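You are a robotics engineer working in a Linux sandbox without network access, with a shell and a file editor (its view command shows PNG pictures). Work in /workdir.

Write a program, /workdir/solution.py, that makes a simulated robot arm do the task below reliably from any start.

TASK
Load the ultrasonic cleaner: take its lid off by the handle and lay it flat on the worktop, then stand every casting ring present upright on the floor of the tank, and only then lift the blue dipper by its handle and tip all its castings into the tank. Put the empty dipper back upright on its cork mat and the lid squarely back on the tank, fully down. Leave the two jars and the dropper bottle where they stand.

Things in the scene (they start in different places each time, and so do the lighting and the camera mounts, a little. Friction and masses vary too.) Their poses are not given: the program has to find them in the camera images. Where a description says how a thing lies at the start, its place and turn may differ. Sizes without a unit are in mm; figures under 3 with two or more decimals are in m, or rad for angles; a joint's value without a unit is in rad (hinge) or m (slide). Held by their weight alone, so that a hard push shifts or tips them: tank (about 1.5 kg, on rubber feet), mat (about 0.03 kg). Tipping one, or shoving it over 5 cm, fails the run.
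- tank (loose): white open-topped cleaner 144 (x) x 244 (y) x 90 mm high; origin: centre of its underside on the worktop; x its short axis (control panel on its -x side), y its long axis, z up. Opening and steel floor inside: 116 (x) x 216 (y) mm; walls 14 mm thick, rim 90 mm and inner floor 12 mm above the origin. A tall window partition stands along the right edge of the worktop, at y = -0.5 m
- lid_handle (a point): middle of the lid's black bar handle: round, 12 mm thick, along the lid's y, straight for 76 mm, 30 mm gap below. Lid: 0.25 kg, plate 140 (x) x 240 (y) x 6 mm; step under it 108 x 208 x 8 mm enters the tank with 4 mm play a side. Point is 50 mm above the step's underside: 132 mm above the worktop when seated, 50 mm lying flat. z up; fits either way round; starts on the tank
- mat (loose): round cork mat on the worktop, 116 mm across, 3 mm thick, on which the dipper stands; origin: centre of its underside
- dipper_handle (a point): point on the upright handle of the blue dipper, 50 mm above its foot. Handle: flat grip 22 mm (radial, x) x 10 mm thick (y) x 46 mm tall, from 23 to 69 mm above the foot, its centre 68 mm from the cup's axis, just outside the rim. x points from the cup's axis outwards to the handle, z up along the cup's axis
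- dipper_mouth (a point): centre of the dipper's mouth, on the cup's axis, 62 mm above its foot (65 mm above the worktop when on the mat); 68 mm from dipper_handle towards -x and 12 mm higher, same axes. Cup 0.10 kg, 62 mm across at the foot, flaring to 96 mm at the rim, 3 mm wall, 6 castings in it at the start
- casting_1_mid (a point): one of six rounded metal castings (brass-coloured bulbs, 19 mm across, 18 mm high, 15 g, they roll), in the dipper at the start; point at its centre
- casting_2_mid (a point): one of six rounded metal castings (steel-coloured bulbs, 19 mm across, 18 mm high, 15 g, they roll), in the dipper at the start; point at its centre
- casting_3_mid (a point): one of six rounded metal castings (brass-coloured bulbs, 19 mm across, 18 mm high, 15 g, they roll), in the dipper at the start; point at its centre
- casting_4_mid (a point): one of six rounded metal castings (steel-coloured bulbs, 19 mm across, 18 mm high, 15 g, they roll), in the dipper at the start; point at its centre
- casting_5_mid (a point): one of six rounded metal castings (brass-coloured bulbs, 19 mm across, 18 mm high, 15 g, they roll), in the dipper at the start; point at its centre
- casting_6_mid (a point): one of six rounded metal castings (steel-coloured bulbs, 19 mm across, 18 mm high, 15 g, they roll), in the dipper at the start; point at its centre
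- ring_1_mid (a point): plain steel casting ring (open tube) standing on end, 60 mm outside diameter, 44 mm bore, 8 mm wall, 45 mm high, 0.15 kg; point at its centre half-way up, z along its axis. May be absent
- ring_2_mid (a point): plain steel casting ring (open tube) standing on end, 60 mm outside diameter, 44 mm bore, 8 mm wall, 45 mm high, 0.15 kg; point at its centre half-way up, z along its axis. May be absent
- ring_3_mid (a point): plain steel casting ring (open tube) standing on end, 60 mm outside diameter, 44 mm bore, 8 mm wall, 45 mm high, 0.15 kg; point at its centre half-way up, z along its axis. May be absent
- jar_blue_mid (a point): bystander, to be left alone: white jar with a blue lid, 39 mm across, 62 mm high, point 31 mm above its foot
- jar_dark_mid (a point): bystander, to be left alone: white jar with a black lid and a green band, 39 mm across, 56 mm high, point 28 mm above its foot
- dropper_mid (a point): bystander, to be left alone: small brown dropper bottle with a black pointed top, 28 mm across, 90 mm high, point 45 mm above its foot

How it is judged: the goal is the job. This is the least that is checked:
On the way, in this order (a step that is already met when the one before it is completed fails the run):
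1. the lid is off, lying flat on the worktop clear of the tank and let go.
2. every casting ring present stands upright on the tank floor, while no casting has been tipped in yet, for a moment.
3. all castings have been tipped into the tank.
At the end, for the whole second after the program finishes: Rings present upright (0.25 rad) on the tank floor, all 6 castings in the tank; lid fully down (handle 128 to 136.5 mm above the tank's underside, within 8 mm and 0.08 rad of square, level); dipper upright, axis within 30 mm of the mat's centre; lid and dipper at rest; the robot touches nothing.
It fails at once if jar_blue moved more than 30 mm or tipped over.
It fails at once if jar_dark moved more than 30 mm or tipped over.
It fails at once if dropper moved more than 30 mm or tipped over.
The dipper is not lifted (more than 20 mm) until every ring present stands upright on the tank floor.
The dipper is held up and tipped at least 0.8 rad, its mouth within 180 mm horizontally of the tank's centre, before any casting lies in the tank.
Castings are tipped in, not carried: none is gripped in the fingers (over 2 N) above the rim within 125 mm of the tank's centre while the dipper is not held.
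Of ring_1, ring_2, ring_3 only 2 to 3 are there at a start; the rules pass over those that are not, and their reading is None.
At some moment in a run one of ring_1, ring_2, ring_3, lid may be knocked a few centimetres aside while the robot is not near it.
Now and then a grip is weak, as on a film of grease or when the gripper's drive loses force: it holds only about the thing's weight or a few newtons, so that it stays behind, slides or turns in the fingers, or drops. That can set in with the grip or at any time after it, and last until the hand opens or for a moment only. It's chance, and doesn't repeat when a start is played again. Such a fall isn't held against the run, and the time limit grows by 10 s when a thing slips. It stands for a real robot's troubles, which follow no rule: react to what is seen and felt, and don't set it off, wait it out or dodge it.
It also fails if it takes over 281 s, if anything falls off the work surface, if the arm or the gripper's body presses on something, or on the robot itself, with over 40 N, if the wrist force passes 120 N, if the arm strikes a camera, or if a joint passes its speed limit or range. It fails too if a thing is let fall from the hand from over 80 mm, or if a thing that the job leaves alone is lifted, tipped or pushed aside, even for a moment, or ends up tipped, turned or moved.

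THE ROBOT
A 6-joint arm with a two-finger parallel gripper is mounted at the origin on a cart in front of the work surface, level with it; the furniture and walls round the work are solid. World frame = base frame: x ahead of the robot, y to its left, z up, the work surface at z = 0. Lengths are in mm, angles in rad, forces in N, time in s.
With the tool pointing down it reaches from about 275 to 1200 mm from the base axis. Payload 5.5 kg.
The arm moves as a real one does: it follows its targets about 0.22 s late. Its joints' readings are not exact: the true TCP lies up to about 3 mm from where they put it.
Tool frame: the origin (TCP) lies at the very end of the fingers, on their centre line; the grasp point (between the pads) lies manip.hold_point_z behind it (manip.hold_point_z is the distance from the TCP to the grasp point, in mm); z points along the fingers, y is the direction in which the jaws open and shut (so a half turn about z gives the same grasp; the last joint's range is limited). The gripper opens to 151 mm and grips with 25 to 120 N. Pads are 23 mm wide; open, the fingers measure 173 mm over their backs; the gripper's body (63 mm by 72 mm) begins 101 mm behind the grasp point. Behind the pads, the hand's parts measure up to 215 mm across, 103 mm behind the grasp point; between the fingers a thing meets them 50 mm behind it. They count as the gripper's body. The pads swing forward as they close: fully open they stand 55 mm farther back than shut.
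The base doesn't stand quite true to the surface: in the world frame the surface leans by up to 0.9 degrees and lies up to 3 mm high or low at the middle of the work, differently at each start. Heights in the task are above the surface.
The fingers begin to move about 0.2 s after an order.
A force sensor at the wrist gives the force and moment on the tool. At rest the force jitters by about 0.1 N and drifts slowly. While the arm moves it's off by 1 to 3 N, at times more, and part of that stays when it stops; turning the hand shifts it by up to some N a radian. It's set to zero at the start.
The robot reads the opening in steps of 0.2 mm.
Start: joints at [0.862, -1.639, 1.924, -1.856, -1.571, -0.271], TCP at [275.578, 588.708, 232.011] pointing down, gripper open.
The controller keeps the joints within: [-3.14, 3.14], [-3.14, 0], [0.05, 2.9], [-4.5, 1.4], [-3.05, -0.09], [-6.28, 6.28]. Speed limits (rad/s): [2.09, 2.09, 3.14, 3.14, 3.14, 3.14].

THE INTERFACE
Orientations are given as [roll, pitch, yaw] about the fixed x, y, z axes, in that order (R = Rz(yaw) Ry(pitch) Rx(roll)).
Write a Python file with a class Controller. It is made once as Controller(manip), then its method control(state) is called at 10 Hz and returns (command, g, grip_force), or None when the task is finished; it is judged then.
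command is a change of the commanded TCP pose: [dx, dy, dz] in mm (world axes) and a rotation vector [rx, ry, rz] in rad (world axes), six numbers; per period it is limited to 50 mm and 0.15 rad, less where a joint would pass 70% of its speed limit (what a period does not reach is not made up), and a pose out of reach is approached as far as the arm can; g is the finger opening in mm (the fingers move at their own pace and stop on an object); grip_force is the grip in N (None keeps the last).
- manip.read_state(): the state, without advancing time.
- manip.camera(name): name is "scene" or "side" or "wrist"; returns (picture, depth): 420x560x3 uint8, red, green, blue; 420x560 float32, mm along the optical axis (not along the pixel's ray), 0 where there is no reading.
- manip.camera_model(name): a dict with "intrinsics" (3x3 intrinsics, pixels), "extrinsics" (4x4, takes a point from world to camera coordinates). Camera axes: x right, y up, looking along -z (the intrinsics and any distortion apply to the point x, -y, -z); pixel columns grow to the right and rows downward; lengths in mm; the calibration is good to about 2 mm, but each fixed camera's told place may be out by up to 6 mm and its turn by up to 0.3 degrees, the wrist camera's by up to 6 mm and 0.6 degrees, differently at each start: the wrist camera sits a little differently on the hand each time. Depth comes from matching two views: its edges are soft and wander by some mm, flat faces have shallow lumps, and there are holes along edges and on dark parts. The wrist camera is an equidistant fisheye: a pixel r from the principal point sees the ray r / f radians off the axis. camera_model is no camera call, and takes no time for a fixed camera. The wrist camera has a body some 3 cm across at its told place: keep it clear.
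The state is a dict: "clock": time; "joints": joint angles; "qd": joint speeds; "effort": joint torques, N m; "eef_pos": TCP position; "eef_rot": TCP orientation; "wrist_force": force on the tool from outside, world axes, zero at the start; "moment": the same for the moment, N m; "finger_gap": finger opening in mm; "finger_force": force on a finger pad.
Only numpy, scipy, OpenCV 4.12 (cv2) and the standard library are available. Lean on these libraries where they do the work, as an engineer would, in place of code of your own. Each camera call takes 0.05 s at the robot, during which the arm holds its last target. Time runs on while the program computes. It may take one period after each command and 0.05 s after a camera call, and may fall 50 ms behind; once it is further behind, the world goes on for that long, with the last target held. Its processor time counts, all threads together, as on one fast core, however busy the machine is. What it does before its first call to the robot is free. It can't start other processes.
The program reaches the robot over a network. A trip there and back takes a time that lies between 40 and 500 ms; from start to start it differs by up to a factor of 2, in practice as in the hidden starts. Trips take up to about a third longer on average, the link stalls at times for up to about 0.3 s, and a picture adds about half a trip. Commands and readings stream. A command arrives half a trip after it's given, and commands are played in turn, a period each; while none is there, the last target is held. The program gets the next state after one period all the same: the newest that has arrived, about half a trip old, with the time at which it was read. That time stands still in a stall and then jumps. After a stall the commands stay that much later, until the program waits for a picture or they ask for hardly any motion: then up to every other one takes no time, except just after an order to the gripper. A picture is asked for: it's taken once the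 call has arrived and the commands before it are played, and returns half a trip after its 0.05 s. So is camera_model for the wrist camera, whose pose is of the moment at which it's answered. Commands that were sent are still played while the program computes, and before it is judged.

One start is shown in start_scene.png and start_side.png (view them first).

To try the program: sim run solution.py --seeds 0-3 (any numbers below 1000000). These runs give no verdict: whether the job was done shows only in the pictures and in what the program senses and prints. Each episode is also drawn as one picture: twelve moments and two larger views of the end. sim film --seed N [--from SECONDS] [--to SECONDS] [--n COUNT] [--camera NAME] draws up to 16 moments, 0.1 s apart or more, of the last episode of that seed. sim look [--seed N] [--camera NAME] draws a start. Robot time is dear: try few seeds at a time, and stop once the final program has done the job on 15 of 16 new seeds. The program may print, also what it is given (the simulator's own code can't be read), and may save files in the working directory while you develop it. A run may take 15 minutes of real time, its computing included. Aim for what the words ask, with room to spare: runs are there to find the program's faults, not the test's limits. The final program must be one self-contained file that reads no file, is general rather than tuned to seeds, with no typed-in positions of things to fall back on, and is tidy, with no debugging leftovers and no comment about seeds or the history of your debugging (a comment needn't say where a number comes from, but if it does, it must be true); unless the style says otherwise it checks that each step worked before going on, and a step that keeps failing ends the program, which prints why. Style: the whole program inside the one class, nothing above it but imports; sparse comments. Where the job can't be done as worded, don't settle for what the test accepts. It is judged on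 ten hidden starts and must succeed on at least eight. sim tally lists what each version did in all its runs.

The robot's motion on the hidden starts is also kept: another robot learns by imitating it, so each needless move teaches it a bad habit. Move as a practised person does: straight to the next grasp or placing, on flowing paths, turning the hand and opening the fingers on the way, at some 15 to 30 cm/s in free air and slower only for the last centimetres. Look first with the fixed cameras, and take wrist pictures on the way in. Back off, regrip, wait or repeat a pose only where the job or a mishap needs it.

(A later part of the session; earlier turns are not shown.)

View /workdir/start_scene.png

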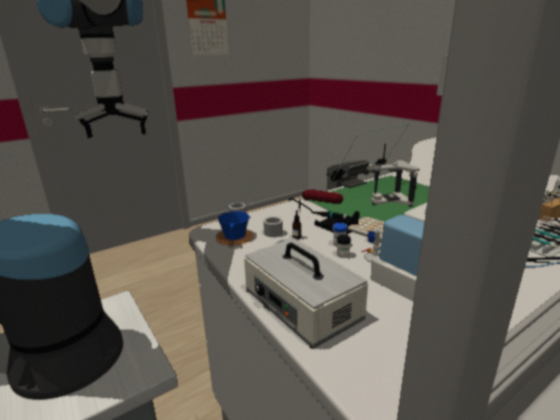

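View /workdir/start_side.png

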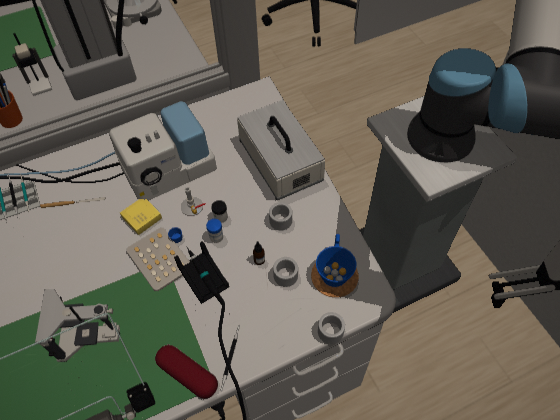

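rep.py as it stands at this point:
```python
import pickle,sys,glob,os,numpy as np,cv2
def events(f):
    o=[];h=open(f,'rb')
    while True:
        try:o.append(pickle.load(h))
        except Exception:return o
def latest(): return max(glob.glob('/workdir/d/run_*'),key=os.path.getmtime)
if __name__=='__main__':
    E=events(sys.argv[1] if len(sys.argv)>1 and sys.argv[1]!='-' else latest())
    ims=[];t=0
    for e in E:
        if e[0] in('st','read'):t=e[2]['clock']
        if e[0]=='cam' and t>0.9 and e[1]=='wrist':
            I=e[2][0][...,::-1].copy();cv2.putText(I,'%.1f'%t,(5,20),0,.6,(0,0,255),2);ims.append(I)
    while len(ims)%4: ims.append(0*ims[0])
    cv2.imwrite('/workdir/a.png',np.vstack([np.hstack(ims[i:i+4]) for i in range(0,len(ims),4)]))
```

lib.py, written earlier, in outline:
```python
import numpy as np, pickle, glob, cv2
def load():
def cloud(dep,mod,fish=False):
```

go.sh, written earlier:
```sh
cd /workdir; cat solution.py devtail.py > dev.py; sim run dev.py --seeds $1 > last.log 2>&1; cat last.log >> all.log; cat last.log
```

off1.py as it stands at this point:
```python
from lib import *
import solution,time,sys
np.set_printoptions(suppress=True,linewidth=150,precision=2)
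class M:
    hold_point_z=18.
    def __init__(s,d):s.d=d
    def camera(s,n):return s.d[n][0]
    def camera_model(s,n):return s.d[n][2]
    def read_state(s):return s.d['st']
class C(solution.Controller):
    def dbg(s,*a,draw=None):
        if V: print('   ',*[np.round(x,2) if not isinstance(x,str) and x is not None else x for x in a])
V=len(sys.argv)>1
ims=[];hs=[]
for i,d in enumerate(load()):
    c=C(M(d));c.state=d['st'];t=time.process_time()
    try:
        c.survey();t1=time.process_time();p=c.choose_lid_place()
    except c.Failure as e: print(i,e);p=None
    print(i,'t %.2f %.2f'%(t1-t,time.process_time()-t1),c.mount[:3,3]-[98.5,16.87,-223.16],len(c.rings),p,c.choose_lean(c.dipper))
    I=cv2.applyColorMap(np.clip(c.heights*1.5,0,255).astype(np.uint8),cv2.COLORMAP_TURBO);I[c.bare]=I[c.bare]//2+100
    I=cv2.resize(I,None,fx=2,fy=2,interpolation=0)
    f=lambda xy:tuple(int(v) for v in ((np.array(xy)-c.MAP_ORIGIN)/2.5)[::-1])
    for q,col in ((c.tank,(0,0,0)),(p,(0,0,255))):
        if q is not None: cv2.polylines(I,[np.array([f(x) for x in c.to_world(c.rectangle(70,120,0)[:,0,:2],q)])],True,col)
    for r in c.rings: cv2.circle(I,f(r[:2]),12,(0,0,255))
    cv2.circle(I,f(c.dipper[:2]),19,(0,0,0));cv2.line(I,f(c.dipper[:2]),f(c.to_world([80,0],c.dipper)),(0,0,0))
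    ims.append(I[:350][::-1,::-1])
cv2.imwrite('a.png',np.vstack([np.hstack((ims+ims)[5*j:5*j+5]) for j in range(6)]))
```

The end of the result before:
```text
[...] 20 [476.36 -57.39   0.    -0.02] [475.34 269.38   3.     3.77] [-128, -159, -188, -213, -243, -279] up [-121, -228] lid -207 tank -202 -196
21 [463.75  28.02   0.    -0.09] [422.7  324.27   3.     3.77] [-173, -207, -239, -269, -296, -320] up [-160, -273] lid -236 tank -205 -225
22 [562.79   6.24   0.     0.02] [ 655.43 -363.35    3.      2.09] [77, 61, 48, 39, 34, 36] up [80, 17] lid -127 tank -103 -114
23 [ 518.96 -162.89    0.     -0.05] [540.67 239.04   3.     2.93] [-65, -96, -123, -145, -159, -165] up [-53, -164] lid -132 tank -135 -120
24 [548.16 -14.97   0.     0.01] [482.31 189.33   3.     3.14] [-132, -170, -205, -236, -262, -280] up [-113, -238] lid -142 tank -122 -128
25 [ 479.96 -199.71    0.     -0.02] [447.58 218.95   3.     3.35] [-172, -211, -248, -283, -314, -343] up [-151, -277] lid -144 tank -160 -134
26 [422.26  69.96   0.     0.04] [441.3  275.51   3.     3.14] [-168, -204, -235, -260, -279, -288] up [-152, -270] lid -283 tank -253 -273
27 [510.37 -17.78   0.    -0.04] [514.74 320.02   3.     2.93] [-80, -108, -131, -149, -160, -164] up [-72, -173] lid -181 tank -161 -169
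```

```bash
cd /workdir; cat > ed.py <<'E'
s=open('/workdir/solution.py').read()
def rep(a,b):
    global s
    assert s.count(a)==1,(a,s.count(a)); s=s.replace(a,b)
def func(name,new):
    global s
    i=s.index('    def %s('%name);j=min(k for k in (s.find('\n    def ',i+5),s.find('\n    @static',i+5),s.find('\n    # ----',i+5),len(s)) if k>0)
    s=s[:i]+new.strip('\n')+'\n'+s[j:] if new.strip() else s[:i]+s[j+1:]
def save(): open('/workdir/solution.py','w').write(s)
E
python3 - <<'E'
from ed import *
rep("""        scene, side = (self.make_view(name, *shots[name]) for name in ("scene", "side"))
""","""        scene, side, wrist = (self.make_view(name, *shot) for name, shot in shots.items())
        behind = wrist.cloud[wrist.seen & (wrist.cloud[..., 0] < -200) & (wrist.cloud[..., 2] > -400)]
        self.wall = np.median(behind[:, 0]) if len(behind) > 500 else -np.inf
""")
rep("[0, 0, 85, 0, 0]","[0, 0, 75, 0, 0]")
rep("""        cups = ndimage.binary_opening(ndimage.binary_fill_holes(self.blue(rgb)), np.ones((11, 11)))
""","""        cups = ndimage.binary_opening(ndimage.binary_fill_holes(self.blue(rgb) & (height < 80)), np.ones((11, 11)))
""")
rep("rgb = self.sample(view, self.cells, 65)[0]","rgb, height, _ = self.sample(view, self.cells, 65)")
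rep("self.backed(self.dipper_grasp(self.dipper, lean), 90), gap=42)","self.unlean(self.dipper_grasp(self.dipper, lean) + [0, 0, 80, 0, 0]), gap=42)")
rep("""        grasp = self.dipper_grasp(self.dipper, lean)
        yield from self.approach(grasp)""","""        lean = self.choose_lean(self.dipper)
        grasp = self.dipper_grasp(self.dipper, lean)
        yield from self.approach(grasp)""")
func('choose_lean','''
    def choose_lean(self, dipper):
        """Leaning the hand back at the grasp, as far as the elbow allows, keeps it high when pouring."""
        for lean in np.arange(0.4, -0.35, -0.04):
            if self.arm_is_free(self.dipper_grasp(dipper, lean) + np.outer([0, 15], [0, 0, 1, 0, 0])):
                return lean
        raise self.Failure("the arm cannot reach the dipper's handle")

    def unlean(self, pose):
        """The pose tipped forward, if need be, to keep the elbow off the wall behind the robot."""
        tried = pose - np.outer(np.arange(0, 0.5, 0.03), [0, 0, 0, 0, 1])
        return tried[np.minimum(self.elbow_room(tried), 5).argmax()]
''')
rep("np.arange(-0.8, 1.01, 0.2), (0, 15, 30, 50)","np.arange(-0.8, 1.55, 0.15), (0, 12, 25, 40, 60)")
func('approach','''
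    def approach(self, goal, load=None):
        """Comes down on the goal, lined up for the last centimetres."""
        lined_up = goal + [0, 0, 75 if load else 50, 0, 0]
        path = self.blend([self.pose, self.unlean(lined_up) if goal[4] else lined_up, goal])
        return (yield from self.follow(path, load, land=True))
''')
func('travel','''
    def travel(self, goal, load=None, gap=None, land=False, first=(), then=()):
        """Flows up, across and down to the goal, no higher than the things on the way need."""
        start = first[-1] if len(first) else self.pose
        body = self.body_points(load)
        up = np.array([0, 0, 1, 0, 0])
        lift, bulge = np.array([0.0, 0.0, 40.0 * land]), 0.0
        for _ in range(20):
            leave, arrive = start + lift[0] * up, goal + lift[2] * up
            if load == "dipper":
                leave, arrive = self.unlean(leave), self.unlean(arrive)
            keys = [start, leave, (leave + arrive) / 2 + [bulge, 0, lift[1], 0, 0], arrive, goal]
            path = self.blend(keys)[::3]
            away = np.array([np.linalg.norm((path - end)[:, [0, 1, 3]] * [1, 1, 120], axis=1) for end in (start, goal)])
            depth = np.where(away.min(0) > 3, self.overlap(path, body, 10) + 12, 0)
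            squeeze = np.where(away.min(0) > 30, -self.elbow_room(path), 0).max()
            if depth.max() <= 0 and squeeze <= 0:
                break
            bulge = min(bulge + 15 * (squeeze > 0), 90)
            if depth.max() > 0:
                progress = away[0, depth.argmax()] / away[:, depth.argmax()].sum()
                share = np.array([1 - progress, 1.6 * min(progress, 1 - progress), progress])
                lift += min(depth.max() + 4, 60) * share / (share @ share)
        path = self.blend([self.pose, *first, *keys, *then])
        return (yield from self.follow(path, load, land, gap))
''')
rep("""            ends = []
            for j in (i - 1, i + 1):
                leg = points[j] - points[i]
                most = 0.9 if j in (0, len(points) - 1) else 0.5
                ends.append(points[i] + leg * min(most, radius / np.linalg.norm(leg)))
""","""            legs = np.array([points[i - 1], points[i + 1]]) - points[i]
            lengths = np.linalg.norm(legs, axis=1)
            sharpness = np.linalg.norm((legs / lengths[:, None]).sum(0))
            most = np.where([i == 1, i == len(points) - 2], 0.9, 0.5)
            ends = points[i] + legs * np.minimum(most, 64 / max(sharpness, 0.3) / lengths)[:, None]
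""")
rep("def blend(self, keys, radius=45.0):","def blend(self, keys):")
rep("""        return (points[..., 2] - 75 > self.height_near(points, 70)).all()
""","""        return (points[..., 2] - 70 > self.height_near(points, 70)).all() and self.elbow_room(poses).min() >= 0

    def elbow_room(self, poses):
        joints = self.solve_arm(poses)[0]
        elbow = 612.7 * np.cos(joints[:, 1]) * np.cos(joints[:, 0])
        return elbow + np.minimum(20 * np.sin(joints[:, 0]), -235 * np.sin(joints[:, 0])) - 85 - self.wall
""")
save()
E
sh go.sh 1; python3 rep.py
```

View /workdir/a.png

```text
seed 1: ran (2.07 s, 0.23 s of it while the program computed)
  peaks (forces smoothed over 0.04 s; joint_speed as a share of its limit): {'wrist_N': 0.03, 'joint_speed': 0.0}
  printed:
      0.0 tank 8.83 [545.05  63.04   0.     0.11]
      0.0 dipper 99 None
    Stopped at 0.0 s: the side camera does not show the tank and the dipper
    LOG /workdir/d/run_414119_19995.pkl
1 run
Traceback (most recent call last):
  File "/workdir/rep.py", line 16, in <module>
    cv2.imwrite('/workdir/a.png',np.vstack([np.hstack(ims[i:i+4]) for i in range(0,len(ims),4)]))
                                 ~~~~~~~~~^^^^^^^^^^^^^^^^^^^^^^^^^^^^^^^^^^^^^^^^^^^^^^^^^^^^^^
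ValueError: need at least one array to concatenate
```

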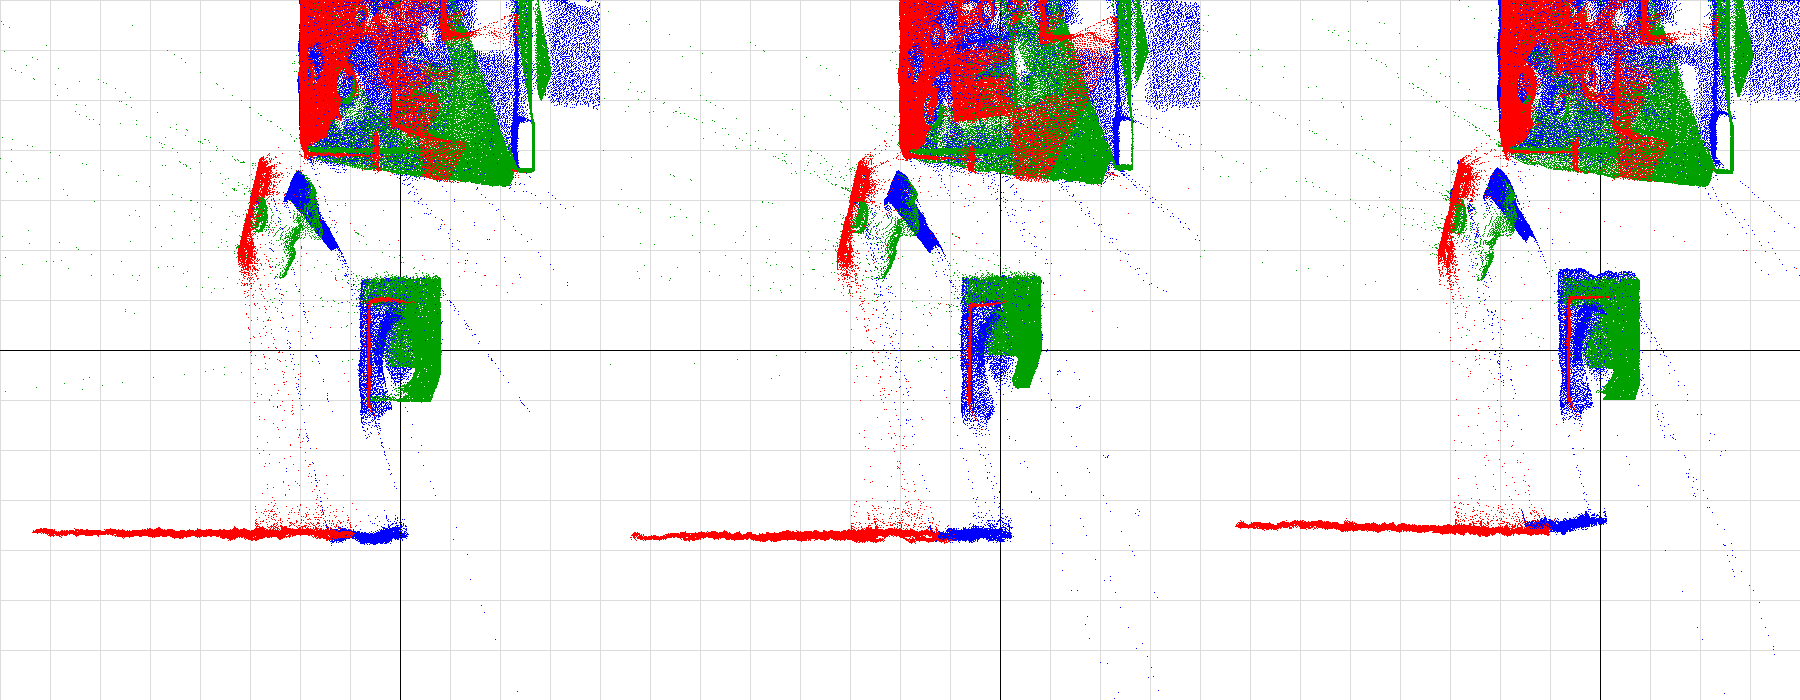

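```bash
cd /workdir; python3 - <<'E'
from ed import *
rep("self.blue(rgb) & (height < 80)","self.blue(rgb) & ~(seen & (height > 80))")
rep("rgb, height, _ = self.sample(view, self.cells, 65)","rgb, height, seen = self.sample(view, self.cells, 65)")
save()
E
cat > dry.py <<'E'
from lib import *
import solution,time,sys
from scipy.spatial.transform import Rotation as R
np.set_printoptions(suppress=True,linewidth=200,precision=2)
class M:
    hold_point_z=18.
    def __init__(s,d):s.d=d
    def camera(s,n):return s.d[n][0]
    def camera_model(s,n):return s.d[n][2]
    def read_state(s):return s.c.state
class C(solution.Controller):
    inside=()
    def look(s,*a,**k):
        yield from s.hold(4)
    def find_lid(s,v,g):return g.copy()
    def find_tank(s,v):return s.tank
    def find_dipper(s,v,g):return g.copy()
    def find_rings(s,v,near,reach,in_tank=False):return list(s.inside) if in_tank else [near]
    def lid_is_seated(s,v):return s.lid[2]>50
    def release(s,g):
        if s.width==60:s.inside=s.inside+(s.pose[:4].copy(),)
        yield from super().release(g)
    def choose_pour(s,*a):
        arc=super().choose_pour(*a);s.info='lean %.2f pour %s'%(s.lean,arc[-1]);return arc
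    def choose_lid_place(s):
        p=super().choose_lid_place();s.lp=p;return p
    def note(s,t):pass
    info='';lp=0
try: exec(open('dryx.py').read())
except FileNotFoundError: pass
ims=[]
for i,d in enumerate(load()):
    if len(sys.argv)>1 and str(i) not in sys.argv[1:]:continue
    m=M(d);c=m.c=C(m);st=dict(d['st']);P=[];cpu=[]
    while True:
        t=time.process_time();o=c.control(st);cpu.append(time.process_time()-t)
        if o is None:break
        P.append(c.pose.copy());g=c.gap or c.width
        st=dict(st,clock=st['clock']+.1,eef_pos=c.sent[:3,3].copy(),eef_rot=R.from_matrix(c.sent[:3,:3]).as_euler('xyz'),finger_gap=g,finger_force=0 if c.gap else c.grip)
    if not P: continue
    P=np.array(P);q,pts=c.solve_arm(P);q=np.unwrap(q,axis=0)
    print(i,'elbow %.0f'%c.elbow_room(P).min(),'arm %.0f'%(pts[...,2]-55-c.height_near(pts,55)).min(),'q5',q[:,4].min().round(2),q[:,4].max().round(2),'q6 %.1f'%abs(q[:,5]).max(),'qd %.2f'%(abs(np.diff(q,axis=0))/.1/c.JOINT_SPEED*.55).max(),'zmax %.0f'%P[20:,2].max(),'cpu',np.sort(cpu)[-3:],c.info,c.lp[:2])
    I=cv2.resize(cv2.applyColorMap(np.clip(c.heights*1.5,0,255).astype(np.uint8),cv2.COLORMAP_BONE),None,fx=2,fy=2,interpolation=0)
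    for p in P: cv2.circle(I,tuple(int(v) for v in ((p[:2]-c.MAP_ORIGIN)/2.5)[::-1]),1,cv2.applyColorMap(np.uint8([[min(p[2],255)]]),cv2.COLORMAP_TURBO)[0,0].tolist(),-1)
    Z=np.full((130,408,3),255,np.uint8)
    for p in P: cv2.circle(Z,(int(407-(p[1]+540)/2.5),int(129-p[2]/2.5)),1,(0,0,0),-1)
    ims.append(np.vstack([I[:350][::-1,::-1],Z]))
while len(ims)%5:ims.append(0*ims[0])
cv2.imwrite('a.png',np.vstack([np.hstack(ims[j:j+5]) for j in range(0,min(len(ims),20),5)]))
E
export OMP_NUM_THREADS=1 OPENBLAS_NUM_THREADS=1; python3 dry.py | paste - -
```

View /workdir/a.png

```text
Done at 48.6 s	0 elbow -16 arm 107 q5 -1.93 -1.42 q6 2.1 qd 0.52 zmax 218 cpu [0.09 0.12 1.16] lean 0.40 pour [486.93 -97.58 217.61   0.1   -1.45] [ 452.5 -307.5]
Done at 51.6 s	1 elbow -67 arm 107 q5 -2.02 -1.33 q6 2.6 qd 0.46 zmax 218 cpu [0.07 0.09 0.93] lean 0.40 pour [531.32  52.66 217.61   0.55  -1.45] [ 437.5 -272.5]
Done at 51.7 s	2 elbow 5 arm 107 q5 -2.2 -1.33 q6 2.8 qd 0.44 zmax 276 cpu [0.05 0.09 1.01] lean 0.40 pour [ 508.52 -179.18  217.61    0.4    -1.45] [1082.5 -122.5]
Done at 56.0 s	3 elbow -41 arm 110 q5 -2.5 -1.53 q6 2.3 qd 0.51 zmax 222 cpu [0.06 0.1  1.09] lean 0.16 pour [452.18 -92.97 221.92   1.    -1.69] [ 457.5 -302.5]
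Done at 47.5 s	4 elbow -72 arm 107 q5 -2.08 -1.5 q6 2.2 qd 0.54 zmax 218 cpu [0.09 0.12 0.98] lean 0.40 pour [442.03 -68.97 217.61   0.4   -1.45] [ 457.5 -287.5]
Done at 54.5 s	5 elbow -49 arm 86 q5 -2.27 -1.38 q6 2.3 qd 0.54 zmax 219 cpu [0.06 0.07 0.7 ] lean 0.32 pour [426.18 -80.07 219.04   0.7   -1.53] [ 467.5 -287.5]
Done at 55.1 s	6 elbow 2 arm 123 q5 -2.37 -1.22 q6 3.9 qd 0.55 zmax 218 cpu [0.05 0.09 0.95] lean 0.40 pour [413.88 -91.   217.61   0.85  -1.45] [ 462.5 -322.5]
Done at 53.3 s	7 elbow -39 arm 107 q5 -2.42 -1.33 q6 2.4 qd 0.55 zmax 218 cpu [0.05 0.06 0.62] lean 0.40 pour [418.84  -5.86 217.61   1.15  -1.45] [ 432.5 -277.5]
Done at 53.4 s	8 elbow -43 arm 59 q5 -2.43 -1.43 q6 3.0 qd 0.51 zmax 272 cpu [0.08 0.08 1.04] lean 0.24 pour [ 454.63 -122.22  220.48    0.85   -1.61] [1077.5 -132.5]
Done at 52.2 s	9 elbow -31 arm 32 q5 -2.51 -1.48 q6 2.3 qd 0.51 zmax 223 cpu [0.04 0.06 0.78] lean 0.12 pour [526.59 -15.04 222.63   1.15  -1.73] [ 467.5 -287.5]
Done at 53.4 s	10 elbow -40 arm 45 q5 -2.5 -1.4 q6 2.1 qd 0.50 zmax 221 cpu [0.05 0.09 0.9 ] lean 0.20 pour [514.51 -93.02 221.2    1.    -1.65] [ 452.5 -347.5]
Done at 47.1 s	11 elbow -43 arm 131 q5 -2.4 -1.3 q6 2.3 qd 0.55 zmax 218 cpu [0.08 0.11 0.93] lean 0.36 pour [ 428.08 -110.95  218.32    0.85   -1.49] [482.5 137.5]
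Done at 51.1 s	12 elbow -28 arm 83 q5 -2.26 -1.52 q6 2.6 qd 0.43 zmax 223 cpu [0.06 0.08 0.9 ] lean 0.08 pour [491.26  23.99 223.34   0.85  -1.77] [ 467.5 -262.5]
Done at 50.6 s	13 elbow -15 arm 107 q5 -1.99 -1.34 q6 2.8 qd 0.50 zmax 272 cpu [0.06 0.08 0.7 ] lean 0.40 pour [461.42 -70.   217.61   0.25  -1.45] [1067.5 -132.5]
Done at 62.4 s	14 elbow -25 arm 21 q5 -2.25 -1.55 q6 3.0 qd 0.40 zmax 285 cpu [0.08 0.2  0.8 ] lean 0.00 pour [ 493.5  -189.54  284.74    0.4    -1.85] [1082.5 -137.5]
Done at 59.5 s	15 elbow -37 arm 86 q5 -2.4 -1.32 q6 2.8 qd 0.55 zmax 274 cpu [0.08 0.09 0.73] lean 0.32 pour [ 425.43 -105.63  219.04    0.85   -1.53] [1067.5 -122.5]
Done at 46.6 s	16 elbow -35 arm 64 q5 -2.53 -1.35 q6 2.2 qd 0.53 zmax 220 cpu [0.04 0.06 0.66] lean 0.24 pour [ 488.9  -124.53  220.48    1.     -1.61] [ 457.5 -327.5]
Done at 54.3 s	17 elbow -36 arm 107 q5 -2.33 -1.45 q6 2.4 qd 0.50 zmax 272 cpu [0.06 0.08 0.68] lean 0.40 pour [ 503.35 -212.24  217.61    0.55   -1.45] [1052.5 -157.5]
Done at 54.6 s	18 elbow -42 arm 107 q5 -2.11 -1.39 q6 2.8 qd 0.51 zmax 274 cpu [0.06 0.08 0.75] lean 0.40 pour [ 443.21 -161.37  217.61    0.25   -1.45] [1072.5 -122.5]
Done at 47.7 s	19 elbow -51 arm 42 q5 -2.09 -1.52 q6 2.2 qd 0.48 zmax 221 cpu [0.06 0.08 0.89] lean 0.20 pour [426.78 -59.9  221.2    0.4   -1.65] [ 452.5 -322.5]
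Done at 46.3 s	20 elbow -50 arm 86 q5 -2.26 -1.37 q6 2.2 qd 0.52 zmax 219 cpu [0.04 0.06 0.66] lean 0.32 pour [463.14 -68.52 219.04   0.7   -1.53] [ 457.5 -282.5]
Done at 43.7 s	21 elbow -40 arm 109 q5 -2.44 -1.47 q6 2.3 qd 0.48 zmax 222 cpu [0.04 0.06 0.65] lean 0.16 pour [456.74  12.35 221.92   1.15  -1.69] [ 462.5 -257.5]
Done at 51.3 s	22 elbow -39 arm 37 q5 -2.31 -1.55 q6 2.4 qd 0.40 zmax 284 cpu [0.07 0.27 0.87] lean 0.04 pour [551.72  -6.36 284.04   0.85  -1.81] [ 487.5 -277.5]
Done at 52.9 s	23 elbow 0 arm 107 q5 -2.19 -1.38 q6 2.3 qd 0.47 zmax 268 cpu [0.05 0.06 0.64] lean 0.40 pour [ 503.16 -169.57  217.61    0.4    -1.45] [1062.5 -132.5]
Done at 51.1 s	24 elbow -52 arm 75 q5 -1.84 -1.42 q6 2.4 qd 0.48 zmax 220 cpu [0.04 0.06 0.63] lean 0.28 pour [530.96 -16.69 219.76   0.1   -1.57] [ 482.5 -297.5]
Done at 62.7 s	25 elbow -30 arm 22 q5 -2.36 -1.49 q6 3.2 qd 0.42 zmax 281 cpu [0.07 0.07 0.66] lean 0.12 pour [ 465.41 -208.63  234.63    0.55   -1.73] [1067.5 -147.5]
Done at 52.0 s	26 elbow -42 arm 43 q5 -2.56 -1.49 q6 2.4 qd 0.54 zmax 222 cpu [0.05 0.05 0.63] lean 0.16 pour [420.19  52.92 221.92   1.45  -1.69] [ 442.5 -212.5]
Done at 46.5 s	27 elbow -8 arm 107 q5 -2.11 -1.39 q6 2.4 qd 0.48 zmax 218 cpu [0.07 0.09 0.69] lean 0.40 pour [495.74 -26.75 217.61   0.55  -1.45] [ 482.5 -292.5]
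```

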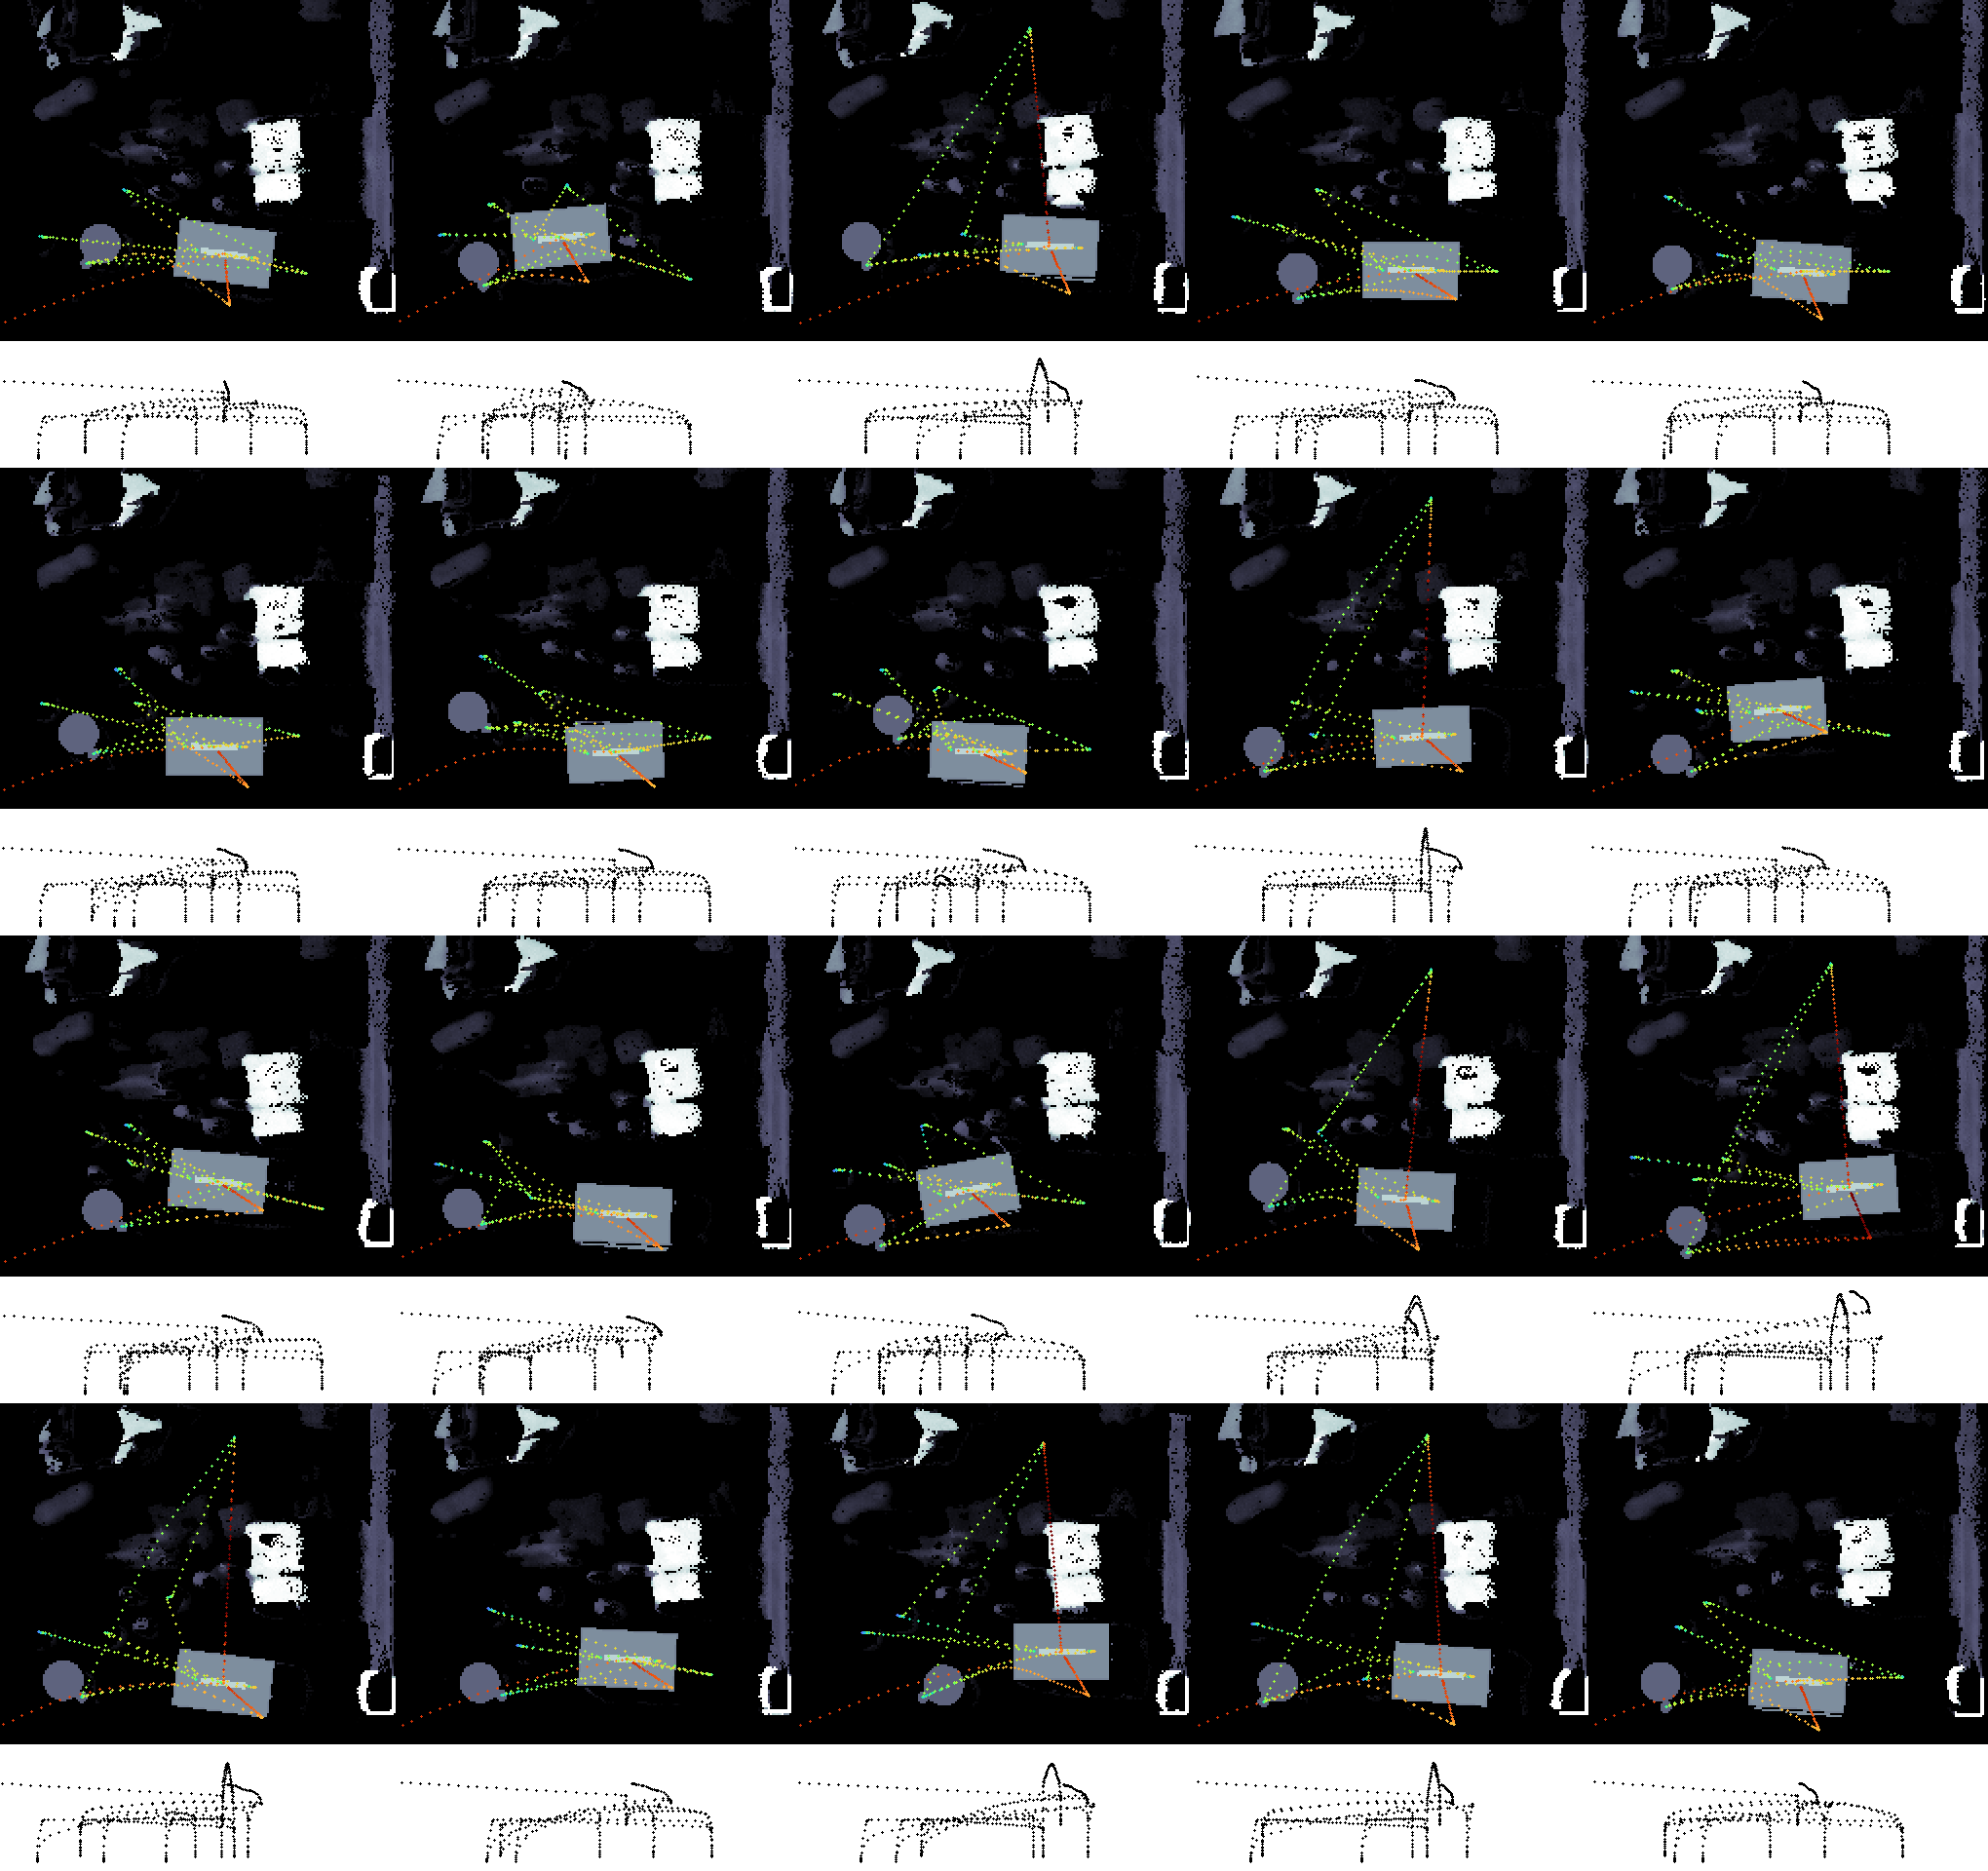

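```bash
cd /workdir; python3 - <<'E'
from ed import *
rep("""            leave, arrive = start + lift[0] * up, goal + lift[2] * up
            if load == "dipper":
                leave, arrive = self.unlean(leave), self.unlean(arrive)
""","""            leave, arrive = self.unlean(start + lift[0] * up), self.unlean(goal + lift[2] * up)
""")
rep("self.unlean(lined_up) if goal[4] else lined_up","self.unlean(lined_up)")
rep('''        """The pose tipped forward, if need be, to keep the elbow off the wall behind the robot."""
''','''        """A leaning pose tipped forward, if need be, to keep the elbow off the wall behind the robot."""
        if pose[4] == 0:
            return pose
''')
rep("np.arange(0.4, -0.35, -0.04)","np.arange(0.41, -0.35, -0.04)")
rep("tips = np.linspace(0.35, self.POUR_TIP, 11)","tips = np.linspace(0.7, self.POUR_TIP, 9)")
rep("def pour_arc(self, lean, heading, lip):","def pour_arc(self, lean, heading, lip, rise):")
rep("+ 117 * sin - 12 * cos\n","+ 117 * sin - 12 * cos\n        z += rise * np.interp(tips, [1.4, self.POUR_TIP], [0, 1])\n")
rep("self.RIM + 14 + rise]","self.RIM + 14]")
rep("self.pour_arc(lean, heading, lip)))","self.pour_arc(lean, heading, lip, rise)))")
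rep("(0, 12, 25, 40, 60)","(0, 15, 30, 50, 75)")
save()
E
export OMP_NUM_THREADS=1 OPENBLAS_NUM_THREADS=1; python3 dry.py | paste - - | cut -c1-200; sh go.sh 1; python3 rep.py
```

View /workdir/a.png

```text
Done at 47.7 s	0 elbow 1 arm 103 q5 -1.93 -1.42 q6 2.1 qd 0.52 zmax 217 cpu [0.03 0.06 0.82] lean 0.41 pour [486.89 -95.01 217.43  -0.05  -1.44] [ 452.5 -307.5]
Done at 50.7 s	1 elbow 1 arm 99 q5 -1.84 -1.49 q6 2.6 qd 0.47 zmax 218 cpu [0.02 0.06 0.71] lean 0.37 pour [529.27  57.37 218.14   0.25  -1.48] [ 437.5 -272.5]
Done at 51.0 s	2 elbow 2 arm 110 q5 -2.19 -1.34 q6 2.8 qd 0.42 zmax 276 cpu [0.02 0.08 0.69] lean 0.41 pour [ 508.54 -179.17  217.43    0.4    -1.44] [1082.5 -122.5]
Done at 55.3 s	3 elbow 2 arm 113 q5 -2.49 -1.56 q6 2.3 qd 0.51 zmax 222 cpu [0.05 0.07 0.7 ] lean 0.17 pour [452.16 -92.99 221.74   1.    -1.68] [ 457.5 -302.5]
Done at 46.2 s	4 elbow -11 arm 110 q5 -1.83 -1.51 q6 2.2 qd 0.51 zmax 217 cpu [0.02 0.06 0.64] lean 0.41 pour [440.72 -61.43 217.43  -0.05  -1.44] [ 457.5 -287.5]
Done at 53.7 s	5 elbow 1 arm 89 q5 -2.27 -1.37 q6 2.3 qd 0.45 zmax 219 cpu [0.03 0.06 0.71] lean 0.33 pour [426.18 -80.06 218.86   0.7   -1.52] [ 467.5 -287.5]
Done at 54.4 s	6 elbow 1 arm 122 q5 -2.37 -1.21 q6 3.9 qd 0.48 zmax 217 cpu [0.04 0.09 0.9 ] lean 0.41 pour [413.9  -90.98 217.43   0.85  -1.44] [ 462.5 -322.5]
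Done at 52.3 s	7 elbow 1 arm 110 q5 -2.24 -1.44 q6 2.4 qd 0.47 zmax 217 cpu [0.04 0.05 0.6 ] lean 0.41 pour [414.54  -3.07 217.43   0.85  -1.44] [ 432.5 -277.5]
Done at 52.8 s	8 elbow -4 arm 63 q5 -2.43 -1.55 q6 3.0 qd 0.45 zmax 272 cpu [0.05 0.06 0.63] lean 0.25 pour [ 454.63 -122.22  220.3     0.85   -1.6 ] [1077.5 -132.5]
Done at 51.6 s	9 elbow 7 arm 34 q5 -2.51 -1.48 q6 2.3 qd 0.51 zmax 222 cpu [0.03 0.06 0.68] lean 0.13 pour [526.58 -15.07 222.45   1.15  -1.72] [ 467.5 -287.5]
Done at 52.8 s	10 elbow 1 arm 33 q5 -2.5 -1.43 q6 2.1 qd 0.50 zmax 222 cpu [0.03 0.07 0.67] lean 0.17 pour [514.54 -92.98 221.74   1.    -1.68] [ 452.5 -347.5]
Done at 46.2 s	11 elbow 1 arm 131 q5 -2.4 -1.29 q6 2.3 qd 0.45 zmax 218 cpu [0.02 0.06 0.78] lean 0.37 pour [ 428.09 -110.94  218.14    0.85   -1.48] [482.5 137.5]
Done at 50.5 s	12 elbow 5 arm 87 q5 -2.26 -1.53 q6 2.6 qd 0.43 zmax 223 cpu [0.04 0.07 0.84] lean 0.09 pour [491.23  23.96 223.16   0.85  -1.76] [ 467.5 -262.5]
Done at 49.6 s	13 elbow 1 arm 110 q5 -1.82 -1.39 q6 2.8 qd 0.50 zmax 272 cpu [0.02 0.06 0.81] lean 0.41 pour [460.93 -64.9  217.43  -0.05  -1.44] [1067.5 -132.5]
Done at 62.0 s	14 elbow 6 arm 15 q5 -2.25 -1.55 q6 3.0 qd 0.42 zmax 277 cpu [0.09 0.13 0.74] lean 0.01 pour [ 493.45 -189.56  274.56    0.4    -1.84] [1082.5 -137.5]
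Done at 58.8 s	15 elbow 1 arm 89 q5 -2.4 -1.33 q6 2.8 qd 0.45 zmax 274 cpu [0.04 0.08 0.71] lean 0.33 pour [ 425.43 -105.63  218.86    0.85   -1.52] [1067.5 -122.5]
Done at 46.1 s	16 elbow 2 arm 67 q5 -2.53 -1.34 q6 2.2 qd 0.53 zmax 220 cpu [0.02 0.06 0.7 ] lean 0.25 pour [ 488.9  -124.54  220.3     1.     -1.6 ] [ 457.5 -327.5]
Done at 53.8 s	17 elbow -22 arm 110 q5 -2.33 -1.52 q6 2.4 qd 0.51 zmax 272 cpu [0.07 0.1  0.74] lean 0.41 pour [ 503.37 -212.23  217.43    0.55   -1.44] [1052.5 -157.5]
Done at 54.0 s	18 elbow -43 arm 110 q5 -2.1 -1.41 q6 2.8 qd 0.51 zmax 274 cpu [0.05 0.06 0.76] lean 0.41 pour [ 443.23 -161.37  217.43    0.25   -1.44] [1072.5 -122.5]
Done at 46.9 s	19 elbow 0 arm 46 q5 -2.0 -1.56 q6 2.2 qd 0.49 zmax 221 cpu [0.02 0.06 0.73] lean 0.21 pour [425.95 -57.46 221.02   0.25  -1.64] [ 452.5 -322.5]
Done at 45.7 s	20 elbow 6 arm 89 q5 -2.26 -1.36 q6 2.2 qd 0.43 zmax 219 cpu [0.02 0.06 0.62] lean 0.33 pour [463.15 -68.51 218.86   0.7   -1.52] [ 457.5 -282.5]
Done at 42.6 s	21 elbow 1 arm 33 q5 -2.07 -1.5 q6 2.3 qd 0.46 zmax 222 cpu [0.02 0.06 0.74] lean 0.17 pour [449.1   19.04 221.74   0.55  -1.68] [ 462.5 -257.5]
Done at 51.1 s	22 elbow 4 arm 40 q5 -2.21 -1.57 q6 2.4 qd 0.42 zmax 300 cpu [0.06 0.16 0.7 ] lean 0.01 pour [550.06  -4.48 299.56   0.7   -1.84] [ 487.5 -277.5]
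Done at 52.3 s	23 elbow 1 arm 110 q5 -2.18 -1.38 q6 2.3 qd 0.47 zmax 268 cpu [0.04 0.06 0.63] lean 0.41 pour [ 503.18 -169.56  217.43    0.4    -1.44] [1062.5 -132.5]
Done at 50.6 s	24 elbow 5 arm 67 q5 -1.84 -1.52 q6 2.4 qd 0.47 zmax 220 cpu [0.02 0.07 0.69] lean 0.25 pour [530.97 -16.69 220.3    0.1   -1.6 ] [ 482.5 -297.5]
Done at 62.3 s	25 elbow 1 arm 29 q5 -2.36 -1.55 q6 3.2 qd 0.43 zmax 281 cpu [0.06 0.06 0.8 ] lean 0.13 pour [ 465.39 -208.64  237.45    0.55   -1.72] [1067.5 -147.5]
Done at 49.7 s	26 elbow -7 arm 30 q5 -1.84 -1.56 q6 2.4 qd 0.49 zmax 222 cpu [0.03 0.06 0.72] lean 0.17 pour [405.61  65.71 221.74   0.25  -1.68] [ 442.5 -212.5]
Done at 45.0 s	27 elbow 1 arm 110 q5 -1.84 -1.38 q6 2.4 qd 0.49 zmax 217 cpu [0.02 0.09 0.94] lean 0.41 pour [493.58 -14.38 217.43  -0.2   -1.44] [ 482.5 -292.5]
seed 1: ran (60.26 s, 2.08 s of it while the program computed)
  peaks (forces smoothed over 0.04 s; joint_speed as a share of its limit): {'wrist_N': 13.53, 'joint_speed': 0.46}
  printed:
      0.0 tank 8.83 [545.05  63.04   0.     0.11]
      0.0 dipper 8.49 [484.45 274.45   3.     3.35]
    LOG /workdir/d/run_414119_20399.pkl
      4.1 lid 3.72 [549.05  69.04  82.     0.09]
      4.1   refine [-0.13 -0.45  0.81] 0.6 1.92
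      11.8 ring 5.09 4.78 [688.75  54.74   0.     0.  ]
      11.8   refine [ 0.47 -0.13  0.01] 0.95 1.42
      11.8 ring 15.75 17.4 [760.75 128.24   0.     0.  ]
      16.0 tank 8.02 [546.92  68.6    0.     0.1 ]
      16.0   refine [1.39 0.98 0.65] 0.29 1.5
      16.0 ring 16.58 16.46 [503.31 144.57  12.     0.  ]
      19.6 ring 6.0 4.68 [633.75 256.24   0.     0.  ]
      19.6   refine [-0.37  0.62 -0.  ] 0.88 1.16
      23.5 tank 13.13 [548.31  67.57   0.     0.1 ]
      23.5   refine [-0.4   1.27 -1.36] 0.3 1.75
      23.5 ring 7.87 5.34 [541.9  139.34  12.     0.  ]
      23.5   refine [-0.23 -0.45  0.  ] 0.75 1.75
      27.7 ring 5.87 5.23 [557.75 378.74   0.     0.  ]
      27.7   refine [ 0.69 -0.35  0.01] 0.92 0.47
      32.2 tank 14.27 [549.9   64.84   0.     0.09]
      32.2   refine [-0.03  2.1   1.13] 0.48 1.68
      32.2 ring 7.09 5.15 [548.37  69.94  12.     0.  ]
      32.2   refine [ 0.27 -0.24 -0.  ] 0.73 1.68
      32.2 ring 10.7 6.9 [542.37 138.94  12.     0.  ]
      32.2   refine [ 0.62 -0.06  0.01] 0.8 1.68
      32.2 ring 16.81 22.32 [594.87  -3.56  12.     0.  ]
      35.4 tank 15.47 [549.87  68.94   0.     0.1 ]
      35.4   refine [-0.13 -0.25  0.07] 0.57 1.94
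      35.4 ring 7.39 5.63 [548.24  70.19  12.     0.  ]
      35.4   refine [ 0.51 -0.09 -0.  ] 0.84 1.94
      35.4 ring 8.2 5.99 [542.24 139.19  12.     0.  ]
      35.4   refine [0.66 0.16 0.  ] 0.84 1.94
      35.4 ring 9.73 6.98 [557.24   1.19  12.     0.  ]
      35.4   refine [-0.71  0.09 -0.  ] 0.89 1.94
    35.4 s: 3 rings stand in the tank
      38.2 dipper 5.73 [485.95 278.95   3.     3.35]
      38.2   refine [-0.02 -0.85 -1.58] 0.83 1.23
      52.6 lid 3.77 [ 462.5  -245.5     0.      0.36]
      52.6   refine [-0.05 -0.7   0.58] 0.71 2.7
      58.7 lid 3.78 [549.74  70.69  82.     0.1 ]
      58.7   refine [-0.07 -1.6   0.03] 0.65 2.21
      58.7 seated [-0.07  0.4  82.27  0.  ] [95.22 96.55 97.6 ]
    Done at 58.7 s
seed 1 drawn, picture: /workdir/pics/film_33_1.png
1 run
```

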